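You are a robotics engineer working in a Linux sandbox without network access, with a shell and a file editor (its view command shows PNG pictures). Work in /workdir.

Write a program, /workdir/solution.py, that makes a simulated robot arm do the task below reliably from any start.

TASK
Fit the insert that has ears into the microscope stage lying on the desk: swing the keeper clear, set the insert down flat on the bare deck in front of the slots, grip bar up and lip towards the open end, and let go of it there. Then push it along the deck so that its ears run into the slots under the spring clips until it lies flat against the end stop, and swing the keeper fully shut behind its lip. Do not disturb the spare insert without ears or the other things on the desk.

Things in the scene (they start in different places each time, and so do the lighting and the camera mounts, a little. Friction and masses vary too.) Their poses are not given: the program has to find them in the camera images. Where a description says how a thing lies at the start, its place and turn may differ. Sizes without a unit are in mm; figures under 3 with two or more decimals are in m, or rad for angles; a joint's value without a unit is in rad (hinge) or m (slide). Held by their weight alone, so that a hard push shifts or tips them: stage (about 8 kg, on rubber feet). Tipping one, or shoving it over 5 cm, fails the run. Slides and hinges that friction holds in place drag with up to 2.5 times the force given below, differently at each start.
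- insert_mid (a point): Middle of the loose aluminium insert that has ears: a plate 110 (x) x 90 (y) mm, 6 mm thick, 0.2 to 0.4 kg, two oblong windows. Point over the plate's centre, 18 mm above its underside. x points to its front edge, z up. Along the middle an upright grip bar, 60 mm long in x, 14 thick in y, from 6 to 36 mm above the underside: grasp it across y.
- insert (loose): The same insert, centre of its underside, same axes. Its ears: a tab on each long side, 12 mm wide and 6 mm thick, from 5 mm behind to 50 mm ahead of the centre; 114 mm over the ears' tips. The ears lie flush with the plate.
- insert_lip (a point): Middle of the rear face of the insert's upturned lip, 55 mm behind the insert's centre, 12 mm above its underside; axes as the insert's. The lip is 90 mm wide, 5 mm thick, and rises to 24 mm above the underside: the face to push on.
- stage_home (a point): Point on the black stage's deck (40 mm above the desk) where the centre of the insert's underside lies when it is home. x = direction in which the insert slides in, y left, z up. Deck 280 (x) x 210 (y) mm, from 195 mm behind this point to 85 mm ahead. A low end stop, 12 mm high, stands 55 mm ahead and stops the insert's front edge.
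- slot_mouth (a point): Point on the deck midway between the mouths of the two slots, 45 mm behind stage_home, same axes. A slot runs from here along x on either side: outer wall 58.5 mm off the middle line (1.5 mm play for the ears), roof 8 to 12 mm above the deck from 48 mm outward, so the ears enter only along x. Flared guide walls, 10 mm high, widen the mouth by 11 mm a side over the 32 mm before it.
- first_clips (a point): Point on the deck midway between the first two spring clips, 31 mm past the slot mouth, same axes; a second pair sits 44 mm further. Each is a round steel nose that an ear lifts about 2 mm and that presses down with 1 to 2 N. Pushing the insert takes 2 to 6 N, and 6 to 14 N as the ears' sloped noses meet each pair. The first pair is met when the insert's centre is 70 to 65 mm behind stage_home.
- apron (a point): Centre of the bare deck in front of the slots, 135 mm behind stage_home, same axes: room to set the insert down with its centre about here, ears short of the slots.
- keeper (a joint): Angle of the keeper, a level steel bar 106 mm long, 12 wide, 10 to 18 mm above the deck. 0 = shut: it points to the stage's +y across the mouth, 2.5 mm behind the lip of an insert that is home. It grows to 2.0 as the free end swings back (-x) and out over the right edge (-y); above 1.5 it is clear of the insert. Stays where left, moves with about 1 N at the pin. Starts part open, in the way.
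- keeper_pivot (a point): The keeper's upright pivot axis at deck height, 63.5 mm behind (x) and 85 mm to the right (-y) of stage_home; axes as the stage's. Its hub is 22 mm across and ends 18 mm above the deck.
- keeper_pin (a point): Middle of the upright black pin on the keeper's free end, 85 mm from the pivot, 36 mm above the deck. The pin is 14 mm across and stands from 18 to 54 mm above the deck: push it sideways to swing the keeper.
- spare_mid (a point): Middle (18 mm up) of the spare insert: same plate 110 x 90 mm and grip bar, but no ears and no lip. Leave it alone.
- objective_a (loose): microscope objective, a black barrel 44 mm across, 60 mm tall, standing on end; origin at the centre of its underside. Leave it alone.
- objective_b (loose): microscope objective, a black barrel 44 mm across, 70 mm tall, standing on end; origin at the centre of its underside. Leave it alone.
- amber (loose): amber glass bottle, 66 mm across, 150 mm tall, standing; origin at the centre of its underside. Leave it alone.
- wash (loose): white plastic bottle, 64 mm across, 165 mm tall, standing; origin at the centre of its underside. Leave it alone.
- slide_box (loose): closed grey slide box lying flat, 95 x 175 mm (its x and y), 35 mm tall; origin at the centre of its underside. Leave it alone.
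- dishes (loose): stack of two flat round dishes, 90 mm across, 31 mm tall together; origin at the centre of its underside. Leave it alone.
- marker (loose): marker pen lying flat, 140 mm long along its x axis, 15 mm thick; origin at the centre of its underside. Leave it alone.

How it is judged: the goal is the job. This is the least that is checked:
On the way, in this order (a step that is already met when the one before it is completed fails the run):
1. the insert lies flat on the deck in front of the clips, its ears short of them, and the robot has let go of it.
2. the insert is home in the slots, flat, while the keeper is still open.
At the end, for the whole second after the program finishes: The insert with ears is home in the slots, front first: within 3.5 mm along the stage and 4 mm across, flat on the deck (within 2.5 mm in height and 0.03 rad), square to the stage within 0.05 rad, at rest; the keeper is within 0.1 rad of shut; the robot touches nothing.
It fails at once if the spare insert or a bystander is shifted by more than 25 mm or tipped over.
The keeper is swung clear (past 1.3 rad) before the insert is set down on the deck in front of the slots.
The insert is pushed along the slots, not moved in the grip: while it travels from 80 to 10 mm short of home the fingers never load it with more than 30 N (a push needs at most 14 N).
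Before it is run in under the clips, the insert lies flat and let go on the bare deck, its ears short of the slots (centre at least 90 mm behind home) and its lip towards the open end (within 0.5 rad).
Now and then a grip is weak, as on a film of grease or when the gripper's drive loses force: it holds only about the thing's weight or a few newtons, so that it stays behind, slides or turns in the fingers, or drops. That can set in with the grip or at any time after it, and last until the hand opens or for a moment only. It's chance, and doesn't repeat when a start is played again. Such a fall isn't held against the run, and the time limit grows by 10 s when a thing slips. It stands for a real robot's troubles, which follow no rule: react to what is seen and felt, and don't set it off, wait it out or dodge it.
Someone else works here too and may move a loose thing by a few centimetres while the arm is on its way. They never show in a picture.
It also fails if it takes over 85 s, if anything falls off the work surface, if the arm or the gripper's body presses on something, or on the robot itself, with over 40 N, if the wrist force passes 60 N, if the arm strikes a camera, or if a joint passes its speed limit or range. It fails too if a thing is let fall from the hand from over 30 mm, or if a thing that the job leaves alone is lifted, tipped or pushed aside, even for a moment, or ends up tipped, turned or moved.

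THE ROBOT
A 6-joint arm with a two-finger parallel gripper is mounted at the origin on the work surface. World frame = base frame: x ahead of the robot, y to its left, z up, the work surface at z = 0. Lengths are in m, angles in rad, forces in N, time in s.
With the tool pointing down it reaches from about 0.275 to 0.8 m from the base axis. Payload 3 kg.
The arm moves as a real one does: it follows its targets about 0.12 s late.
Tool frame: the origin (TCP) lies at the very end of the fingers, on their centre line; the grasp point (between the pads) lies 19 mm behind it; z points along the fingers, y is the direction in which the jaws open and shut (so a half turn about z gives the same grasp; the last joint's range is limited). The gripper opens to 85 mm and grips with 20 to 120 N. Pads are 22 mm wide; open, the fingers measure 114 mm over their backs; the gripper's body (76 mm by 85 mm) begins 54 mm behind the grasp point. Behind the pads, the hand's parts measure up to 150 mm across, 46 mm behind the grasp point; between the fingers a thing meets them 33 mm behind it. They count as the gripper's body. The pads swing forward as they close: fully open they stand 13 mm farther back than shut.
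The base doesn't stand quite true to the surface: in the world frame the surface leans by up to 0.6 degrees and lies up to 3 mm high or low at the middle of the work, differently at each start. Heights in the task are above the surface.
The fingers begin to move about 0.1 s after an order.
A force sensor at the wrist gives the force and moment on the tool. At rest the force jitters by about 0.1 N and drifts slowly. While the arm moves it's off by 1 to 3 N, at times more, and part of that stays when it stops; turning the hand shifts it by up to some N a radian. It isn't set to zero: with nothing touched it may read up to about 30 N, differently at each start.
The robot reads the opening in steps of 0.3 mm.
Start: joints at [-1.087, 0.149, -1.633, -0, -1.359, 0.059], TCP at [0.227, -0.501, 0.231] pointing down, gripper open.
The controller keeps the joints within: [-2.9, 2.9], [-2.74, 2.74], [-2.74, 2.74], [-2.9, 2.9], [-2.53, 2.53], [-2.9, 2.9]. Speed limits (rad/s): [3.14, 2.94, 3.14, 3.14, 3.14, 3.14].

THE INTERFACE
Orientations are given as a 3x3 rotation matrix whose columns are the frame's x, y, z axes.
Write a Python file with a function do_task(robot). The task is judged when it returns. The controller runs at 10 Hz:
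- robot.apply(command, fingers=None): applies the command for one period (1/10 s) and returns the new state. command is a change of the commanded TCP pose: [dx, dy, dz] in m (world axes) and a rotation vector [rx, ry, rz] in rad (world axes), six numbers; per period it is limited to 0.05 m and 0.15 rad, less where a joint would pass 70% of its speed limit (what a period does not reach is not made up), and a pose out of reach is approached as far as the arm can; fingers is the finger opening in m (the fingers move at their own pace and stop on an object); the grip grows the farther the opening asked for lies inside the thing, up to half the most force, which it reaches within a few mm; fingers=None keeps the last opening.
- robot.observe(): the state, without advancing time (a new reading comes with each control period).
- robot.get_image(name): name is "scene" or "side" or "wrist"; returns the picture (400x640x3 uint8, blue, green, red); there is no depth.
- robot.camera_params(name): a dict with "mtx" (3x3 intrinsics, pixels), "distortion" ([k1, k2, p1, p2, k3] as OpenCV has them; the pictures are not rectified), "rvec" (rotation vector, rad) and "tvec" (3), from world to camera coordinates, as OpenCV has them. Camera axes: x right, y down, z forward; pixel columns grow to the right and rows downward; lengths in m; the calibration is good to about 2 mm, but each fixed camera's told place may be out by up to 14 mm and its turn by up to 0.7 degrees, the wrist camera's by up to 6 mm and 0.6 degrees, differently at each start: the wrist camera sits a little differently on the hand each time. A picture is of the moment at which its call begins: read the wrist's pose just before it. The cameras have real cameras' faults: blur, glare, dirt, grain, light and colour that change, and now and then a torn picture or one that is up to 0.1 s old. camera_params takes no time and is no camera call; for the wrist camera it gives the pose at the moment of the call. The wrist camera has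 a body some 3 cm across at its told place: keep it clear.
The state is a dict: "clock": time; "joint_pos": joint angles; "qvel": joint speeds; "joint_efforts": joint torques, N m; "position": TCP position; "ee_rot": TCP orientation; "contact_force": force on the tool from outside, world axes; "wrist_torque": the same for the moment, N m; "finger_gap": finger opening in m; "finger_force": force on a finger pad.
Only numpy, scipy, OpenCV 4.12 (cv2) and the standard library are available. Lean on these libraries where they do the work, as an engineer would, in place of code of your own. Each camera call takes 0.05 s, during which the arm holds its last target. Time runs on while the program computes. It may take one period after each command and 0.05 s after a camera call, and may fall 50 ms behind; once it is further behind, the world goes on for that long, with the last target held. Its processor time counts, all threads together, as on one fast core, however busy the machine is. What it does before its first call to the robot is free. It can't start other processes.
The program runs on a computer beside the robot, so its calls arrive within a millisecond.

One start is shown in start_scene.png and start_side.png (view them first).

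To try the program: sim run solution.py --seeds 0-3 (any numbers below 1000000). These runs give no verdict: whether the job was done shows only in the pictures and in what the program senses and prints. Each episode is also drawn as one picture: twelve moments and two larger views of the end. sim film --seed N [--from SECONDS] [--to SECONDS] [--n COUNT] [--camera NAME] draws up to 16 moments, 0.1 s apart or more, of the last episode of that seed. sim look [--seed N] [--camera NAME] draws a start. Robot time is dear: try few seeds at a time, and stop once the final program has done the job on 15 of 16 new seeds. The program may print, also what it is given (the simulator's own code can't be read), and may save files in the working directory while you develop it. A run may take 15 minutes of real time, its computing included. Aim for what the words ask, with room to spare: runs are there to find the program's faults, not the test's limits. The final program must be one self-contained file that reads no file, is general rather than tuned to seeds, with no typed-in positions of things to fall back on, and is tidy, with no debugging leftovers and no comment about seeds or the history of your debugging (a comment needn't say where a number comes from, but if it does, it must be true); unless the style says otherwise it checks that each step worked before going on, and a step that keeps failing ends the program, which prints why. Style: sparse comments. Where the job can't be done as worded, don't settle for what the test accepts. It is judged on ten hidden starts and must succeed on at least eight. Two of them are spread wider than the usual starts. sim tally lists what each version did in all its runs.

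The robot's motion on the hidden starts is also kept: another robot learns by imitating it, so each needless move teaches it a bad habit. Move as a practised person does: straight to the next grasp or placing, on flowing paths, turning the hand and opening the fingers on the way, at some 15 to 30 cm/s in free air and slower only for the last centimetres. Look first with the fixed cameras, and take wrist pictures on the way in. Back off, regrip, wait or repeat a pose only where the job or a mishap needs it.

View /workdir/start_scene.png

View /workdir/start_side.png

```bash
cd /workdir; ls -la; sim --help; sim run --help; sim look --help; sim film --help; nproc; python3 -V; python3 -c "import scipy,numpy;print(scipy.__version__,numpy.__version__)"
```

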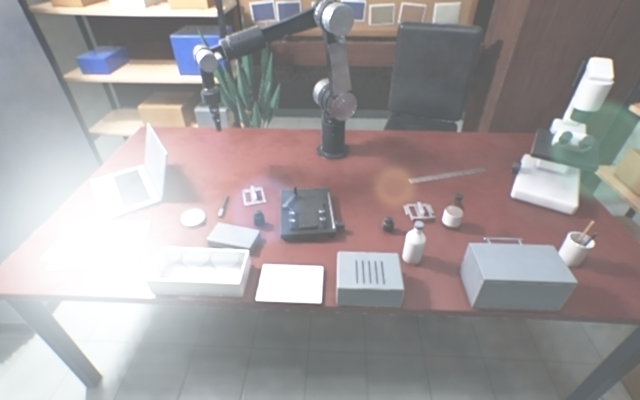

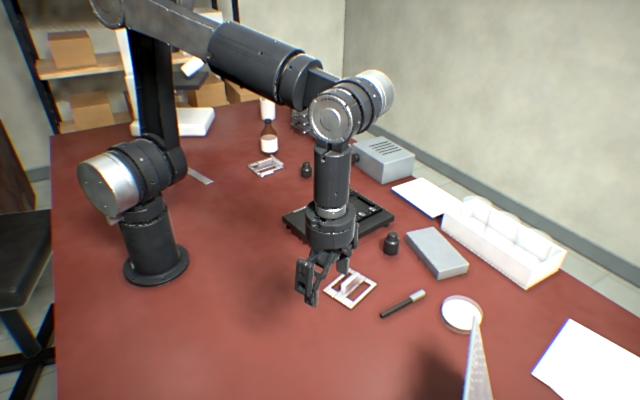

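```text
total 560
drwxr-xr-x  3 agent agent   4096 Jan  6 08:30 .
drwxr-xr-x 23 root  root    4096 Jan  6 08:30 ..
drwxr-xr-x  2 agent agent   4096 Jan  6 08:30 pics
-rw-r--r--  1 agent agent 261683 Jan  1  1970 start_scene.png
-rw-r--r--  1 agent agent 295261 Jan  1  1970 start_side.png
usage: sim [-h] {run,look,film,tally} ...

positional arguments:
  {run,look,film,tally}

options:
  -h, --help            show this help message and exit
usage: sim run [-h] [--seeds SEEDS] [--film] program

positional arguments:
  program

options:
  -h, --help     show this help message and exit
  --seeds SEEDS
  --film
usage: sim look [-h] [--seed SEED] [--camera CAMERA]

options:
  -h, --help       show this help message and exit
  --seed SEED
  --camera CAMERA
usage: sim film [-h] [--seed SEED] [--from START] [--to STOP] [--n N]
                [--camera CAMERA]

options:
  -h, --help       show this help message and exit
  --seed SEED
  --from START
  --to STOP
  --n N
  --camera CAMERA
4
Python 3.13.15
1.16.1 2.3.5
```

```bash
cd /workdir; for s in 0 1 2 3 4 5; do sim look --seed $s; done; sim look --seed 0 --camera wrist; ls pics; sim tally
```

```text
picture: /workdir/pics/look_1.png
picture: /workdir/pics/look_2.png
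picture: /workdir/pics/look_3.png
picture: /workdir/pics/look_4.png
picture: /workdir/pics/look_5.png
picture: /workdir/pics/look_6.png
picture: /workdir/pics/look_7.png
look_1.png
look_2.png
look_3.png
look_4.png
look_5.png
look_6.png
look_7.png
no runs yet
```

```bash
cd /workdir; python3 -c "
import cv2,numpy as np
I=[cv2.imread(f'pics/look_{i}.png') for i in range(1,8)]
print([i.shape for i in I])
"
```

View /workdir/pics/look_1.png

View /workdir/pics/look_7.png

```text
[(400, 640, 3), (400, 640, 3), (400, 640, 3), (400, 640, 3), (400, 640, 3), (400, 640, 3), (400, 640, 3)]
```

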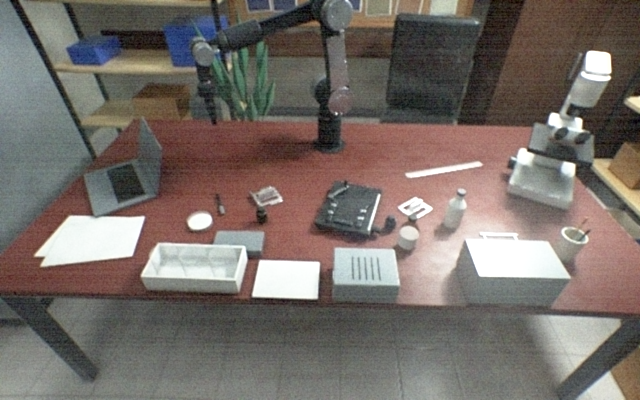

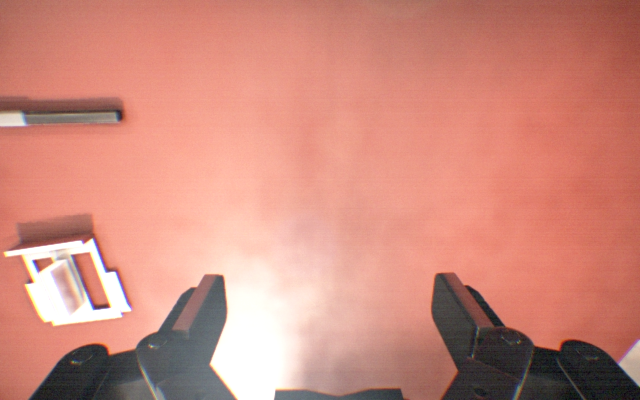

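```bash
cd /workdir; mkdir -p d; python3 -c "
import cv2,numpy as np
I=[cv2.resize(cv2.imread(f'pics/look_{i}.png')[130:310,160:500],None,fx=2.5,fy=2.5,interpolation=cv2.INTER_CUBIC) for i in range(1,7)]
cv2.imwrite('d/m.png',np.vstack([np.hstack(I[i:i+2]) for i in (0,2,4)]))
"
cat > p0.py <<'E'
import numpy as np, cv2, pickle, os, time
def do_task(robot):
    s=robot.observe()
    out={'s':s}
    for n in ('scene','side','wrist'):
        out[n]=([robot.get_image(n) for _ in range(3)],robot.camera_params(n))
    k=len([f for f in os.listdir('/workdir/d') if f.startswith('st_')])
    pickle.dump(out,open(f'/workdir/d/st_{time.time():.3f}.pkl','wb'))
    np.set_printoptions(precision=4,suppress=True)
    print(s)
    for n in ('scene','side','wrist'): print(n,out[n][1])
E
sim run p0.py --seeds 0-1; ls d
```

View /workdir/d/m.png

```text
seed 0: ran (1.75 s)
  peaks (forces smoothed over 0.04 s; joint_speed as a share of its limit): {'wrist_N': 0.02, 'joint_speed': 0.0}
  printed:
    {'clock': 0.0, 'joint_pos': array([-1.0871,  0.1496, -1.6335,  0.0001, -1.3595,  0.0589]), 'qvel': array([ 0.0006, -0.0003, -0.0008, -0.0004, -0.0009,  0.0002]), 'joint_efforts': array([ -0.0753, -34.4775,  25.3942,  -0.7005,   0.0077,   0.0025]), 'position': array([ 0.2266, -0.5009,  0.2308]), 'ee_rot': array([[ 0.4121, -0.9111, -0.0004],
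           [-0.9111, -0.4121,  0.001 ],
           [-0.001 , -0.    , -1.    ]]), 'contact_force': array([ 3.1295,  5.7167, -9.5565]), 'wrist_torque': array([ 0.1823, -0.0162,  0.0511]), 'finger_force': 0.0, 'finger_gap': 0.085263}
    scene {'mtx': array([[354.7667,   0.    , 319.5   ],
           [  0.    , 354.7667, 199.5   ],
           [  0.    ,   0.    ,   1.    ]]), 'distortion': array([-0.05,  0.06,  0.  ,  0.  ,  0.  ]), 'rvec': array([ 1.6579,  1.7288, -0.8015]), 'tvec': array([ 0.0385, -0.2638,  1.8461])}
    side {'mtx': array([[391.81,   0.  , 319.48],
           [  0.  , 391.29, 198.18],
           [  0.  ,   0.  ,   1.  ]]), 'distortion': array([-0.0513,  0.063 , -0.0003,  0.0013, -0.0217]), 'rvec': array([ 2.0511, -0.5839,  0.3264]), 'tvec': array([-0.4742,  0.188 ,  1.0407])}
    wrist {'mtx': array([[356.8667,   0.    , 319.5   ],
           [  0.    , 357.3333, 199.5   ],
           [  0.    ,   0.    ,   1.    ]]), 'distortion': array([-0.091,  0.055,  0.   ,  0.   ,  0.   ]), 'rvec': array([-0.6392,  2.9723,  0.4649]), 'tvec': array([0.0026, 0.4834, 0.5481])}
seed 1: ran (1.75 s)
  peaks (forces smoothed over 0.04 s; joint_speed as a share of its limit): {'wrist_N': 0.03, 'joint_speed': 0.0}
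  printed:
    {'clock': 0.0, 'joint_pos': array([-1.0871,  0.1496, -1.6335,  0.0001, -1.3595,  0.0589]), 'qvel': array([-0.0002,  0.0003, -0.0004, -0.    ,  0.0012,  0.001 ]), 'joint_efforts': array([  0.1879, -34.5465,  20.1782,  -0.6776,   0.0109,   0.0058]), 'position': array([ 0.2266, -0.5009,  0.2307]), 'ee_rot': array([[ 0.4121, -0.9111, -0.0004],
           [-0.9111, -0.4121,  0.001 ],
           [-0.0011, -0.    , -1.    ]]), 'contact_force': array([ 0.769 , -5.6625, -2.47  ]), 'wrist_torque': array([0.0226, 0.0084, 0.005 ]), 'finger_force': 0.0, 'finger_gap': 0.085263}
    scene {'mtx': array([[354.7667,   0.    , 319.5   ],
           [  0.    , 354.7667, 199.5   ],
           [  0.    ,   0.    ,   1.    ]]), 'distortion': array([-0.05,  0.06,  0.  ,  0.  ,  0.  ]), 'rvec': array([ 1.6646,  1.6935, -0.8122]), 'tvec': array([ 0.0237, -0.2809,  1.8263])}
    side {'mtx': array([[391.81,   0.  , 319.48],
           [  0.  , 391.29, 198.18],
           [  0.  ,   0.  ,   1.  ]]), 'distortion': array([-0.0513,  0.063 , -0.0003,  0.0013, -0.0217]), 'rvec': array([ 2.0607, -0.6295,  0.3022]), 'tvec': array([-0.465 ,  0.2086,  1.0405])}
    wrist {'mtx': array([[356.8667,   0.    , 319.5   ],
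           [  0.    , 357.3333, 199.5   ],
           [  0.    ,   0.    ,   1.    ]]), 'distortion': array([-0.091,  0.055,  0.   ,  0.   ,  0.   ]), 'rvec': array([-0.6392,  2.9723,  0.4649]), 'tvec': array([0.0025, 0.4834, 0.5481])}
2 run
m.png
st_1799224326.056.pkl
st_1799224326.784.pkl
```

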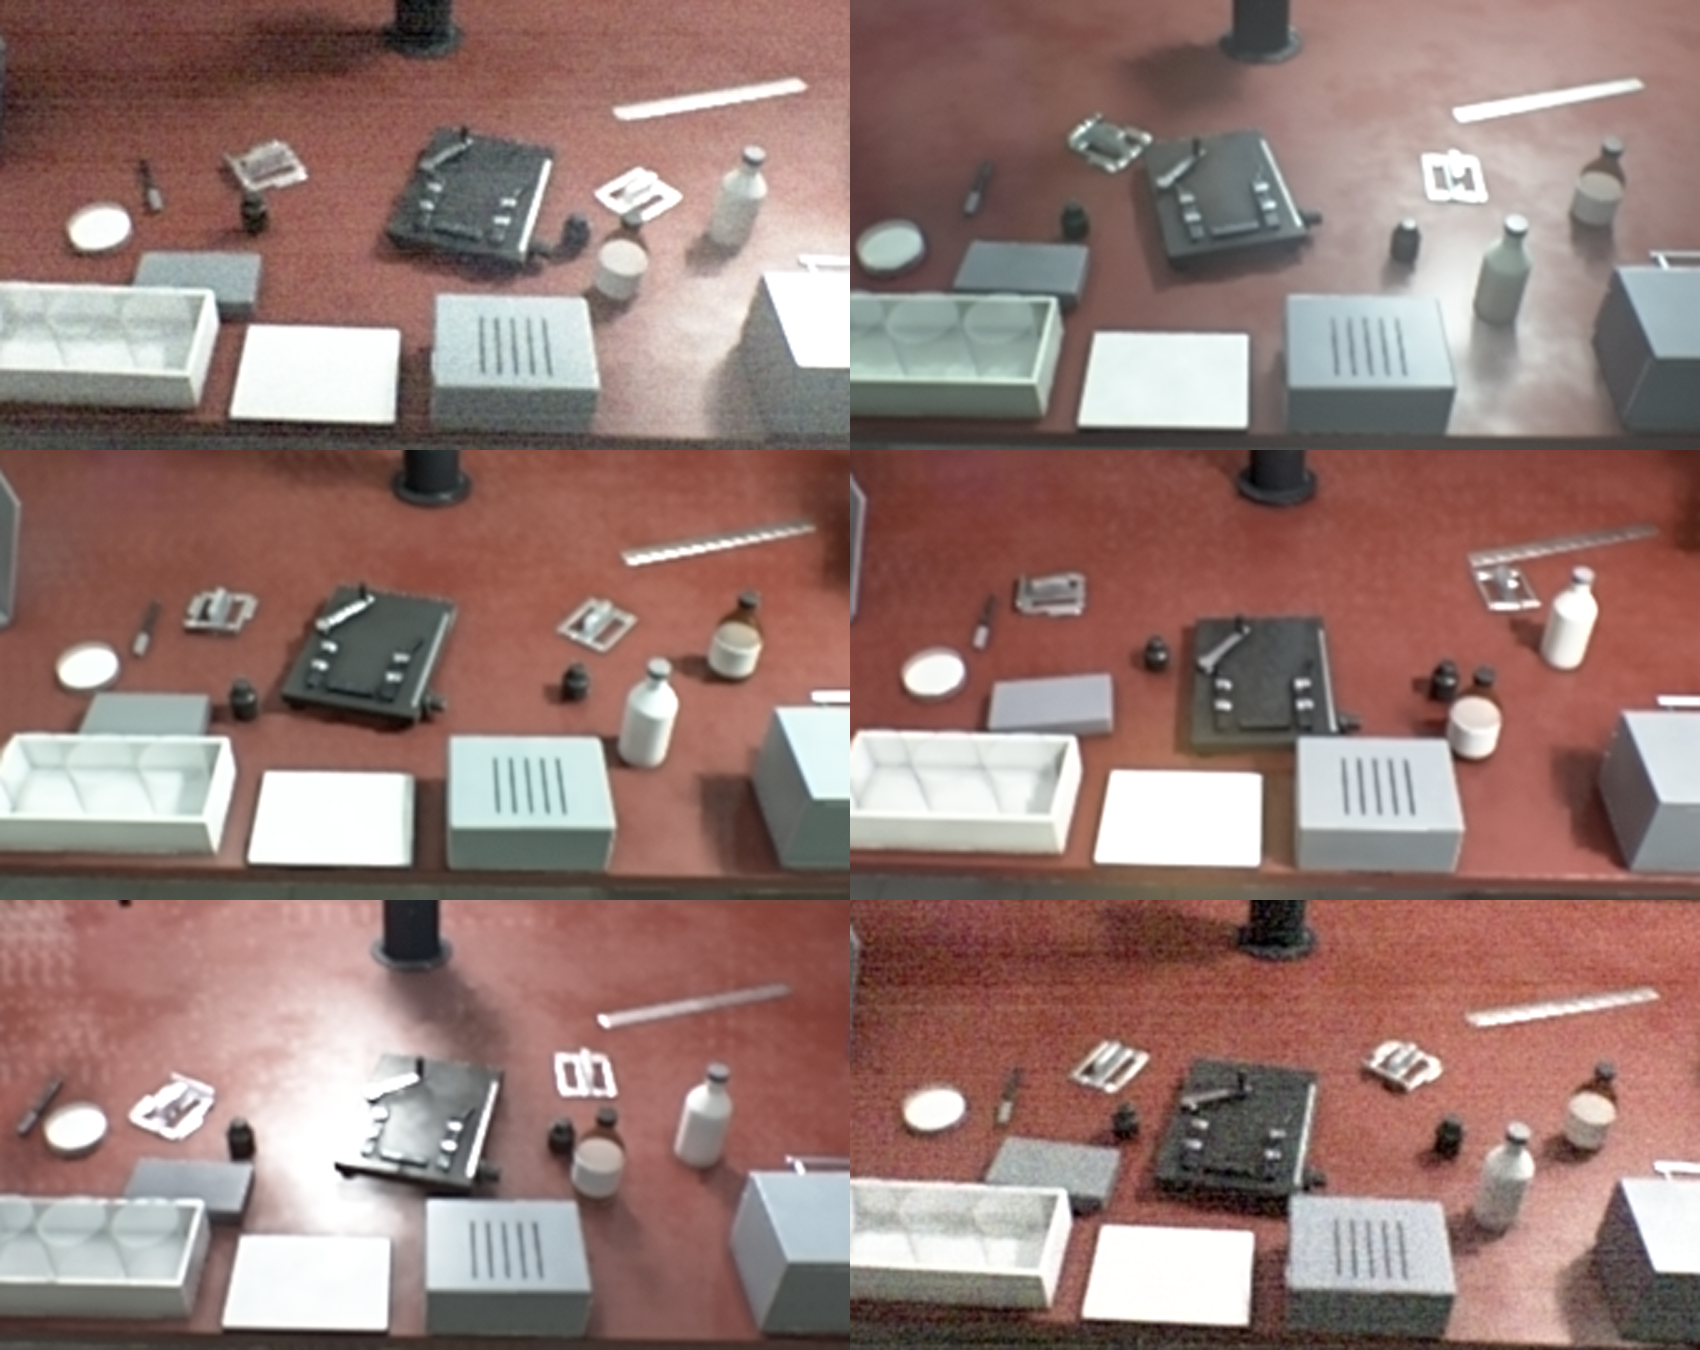

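```bash
cd /workdir; cat > a0.py <<'E'
import pickle,glob,cv2,numpy as np
np.set_printoptions(precision=4,suppress=True)
outs=[]
for f in sorted(glob.glob('d/st_*')):
    o=pickle.load(open(f,'rb')); s=o['s']
    for n in ('scene','side','wrist'):
        c=o[n][1]; R=cv2.Rodrigues(c['rvec'])[0]; p=-R.T@c['tvec']
        print(n,p)
    print(s['ee_rot'].T@(p-s['position'])); print(s['ee_rot'].T@R.T)
    xs,ys=np.meshgrid(np.arange(0.1,0.9,0.001),np.arange(-0.6,0.6,0.001),indexing='ij')
    P=np.stack([xs,ys,0*xs+0.01],-1).reshape(-1,3)
    row=[]
    for n in ('scene','side'):
        c=o[n][1]
        uv=cv2.projectPoints(P,c['rvec'],c['tvec'],c['mtx'],c['distortion'])[0].reshape(*xs.shape,2).astype('f')
        im=np.mean(o[n][0],0).astype('u1')
        row.append(cv2.remap(im,uv,None,cv2.INTER_CUBIC))
    outs.append(np.hstack(row))
cv2.imwrite('d/m.png',cv2.resize(np.vstack(outs),None,fx=.75,fy=.75))
E
python3 a0.py
```

View /workdir/d/m.png

```text
scene [ 1.61   -0.0141  0.9068]
side [-0.0066 -0.9066  0.7213]
wrist [ 0.2608 -0.571   0.3742]
[ 0.0779 -0.0023 -0.1435]
[[-0.0009 -0.9525 -0.3045]
 [ 1.     -0.0012  0.0007]
 [-0.001  -0.3045  0.9525]]
scene [ 1.5964 -0.0009  0.9646]
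side [-0.0123 -0.9244  0.6989]
wrist [ 0.2609 -0.571   0.3742]
[ 0.0779 -0.0023 -0.1435]
[[-0.001  -0.9525 -0.3046]
 [ 1.     -0.0012  0.0007]
 [-0.001  -0.3046  0.9525]]
```

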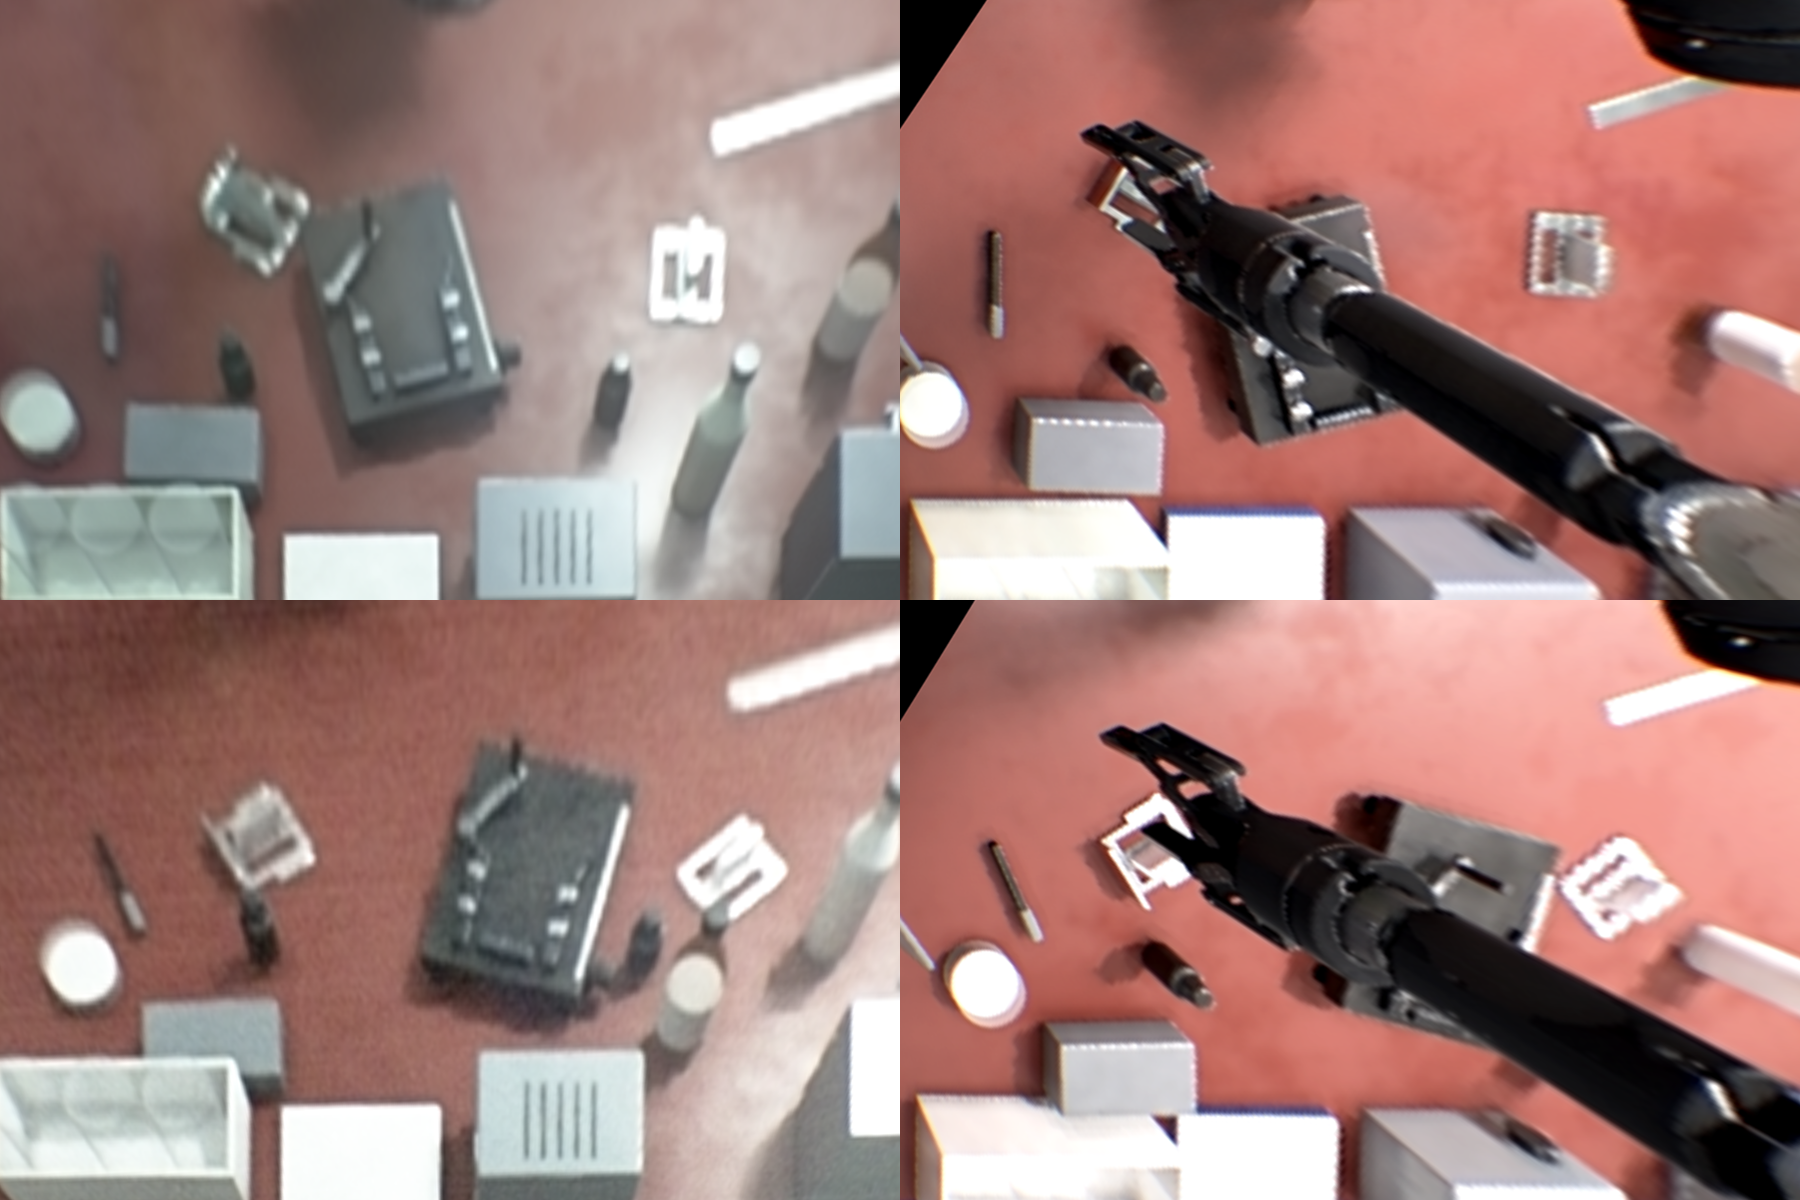

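```bash
cd /workdir; for s in $(seq 6 29); do sim look --seed $s >/dev/null; done; cat > a1.py <<'E'
import pickle,glob,cv2,numpy as np
o=pickle.load(open(sorted(glob.glob('d/st_*'))[0],'rb'));c=o['scene'][1]
xs,ys=np.meshgrid(np.arange(0.2,0.75,0.002),np.arange(-0.52,0.58,0.002),indexing='ij')
P=np.stack([xs,ys,0*xs+0.01],-1).reshape(-1,3)
uv=cv2.projectPoints(P,c['rvec'],c['tvec'],c['mtx'],c['distortion'])[0].reshape(*xs.shape,2).astype('f')
I=[]
for i in range(8,32):
    im=cv2.remap(cv2.imread(f'pics/look_{i}.png'),uv,None,cv2.INTER_CUBIC); cv2.putText(im,str(i-2),(5,20),0,.7,(0,255,255),2); I.append(im)
for k in (0,1):
  cv2.imwrite(f'd/m{k}.png',np.vstack([np.hstack(I[i:i+3]) for i in range(12*k,12*k+12,3)]))
E
python3 a1.py
cat > p1.py <<'E'
import numpy as np, cv2, pickle, os, time
from scipy.spatial.transform import Rotation as Rot
def RR(y): return np.array([[np.cos(y),np.sin(y),0],[np.sin(y),-np.cos(y),0],[0,0,-1]])
def do_task(robot):
    s=robot.observe(); log=[]; tr=[]
    def snap(n):
        st=robot.observe(); c=robot.camera_params(n); log.append((n,st,c,robot.get_image(n)))
    for n in ('scene','scene','scene','side','wrist'): snap(n)
    cur=np.r_[s['position'],np.arctan2(s['ee_rot'][1,0],s['ee_rot'][0,0])]
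    Rc=s['ee_rot']
    for g,T,f in [([.38,-.27,.22,-.6],1.5,.04),([.45,0,.22,-.6],1.5,0),([.42,0,.14,-.6],1,0),([.42,0,.14,0.3],1,0.085),([.48,0,.2,0],1,.04),([.36,.27,.22,.6],1.6,.04)]:
        g=np.array(g); a=cur.copy(); n=int(T*10)
        for i in range(1,n+4):
            u=min(1,i/n); u=u*u*(3-2*u); p=a+(g-a)*u
            st=robot.apply(np.r_[p[:3]-cur[:3],Rot.from_matrix(RR(p[3])@Rc.T).as_rotvec()],f); cur=p; Rc=RR(p[3])
            tr.append((cur.copy(),st))
            if i==n//2 or i==n-2: snap('wrist')
        snap('wrist')
    snap('side')
    pickle.dump((log,tr),open(f'/workdir/d/sv_{time.time():.3f}.pkl','wb'))
E
for s in 0 4 5; do sim run p1.py --seeds $s; done; ls d
```

View /workdir/d/m0.png

View /workdir/d/m1.png

```text
seed 0: ran (11.9 s)
  peaks (forces smoothed over 0.04 s; joint_speed as a share of its limit): {'wrist_N': 1.41, 'joint_speed': 0.4}
seed 0 drawn, picture: /workdir/pics/film_3_0.png
1 run
seed 4: ran (11.9 s)
  peaks (forces smoothed over 0.04 s; joint_speed as a share of its limit): {'wrist_N': 1.41, 'joint_speed': 0.4}
seed 4 drawn, picture: /workdir/pics/film_4_4.png
1 run
seed 5: ran (11.9 s)
  peaks (forces smoothed over 0.04 s; joint_speed as a share of its limit): {'wrist_N': 1.42, 'joint_speed': 0.4}
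seed 5 drawn, picture: /workdir/pics/film_5_5.png
1 run
m.png
m0.png
m1.png
st_1799224326.056.pkl
st_1799224326.784.pkl
sv_1799224468.189.pkl
sv_1799224485.506.pkl
sv_1799224502.365.pkl
```

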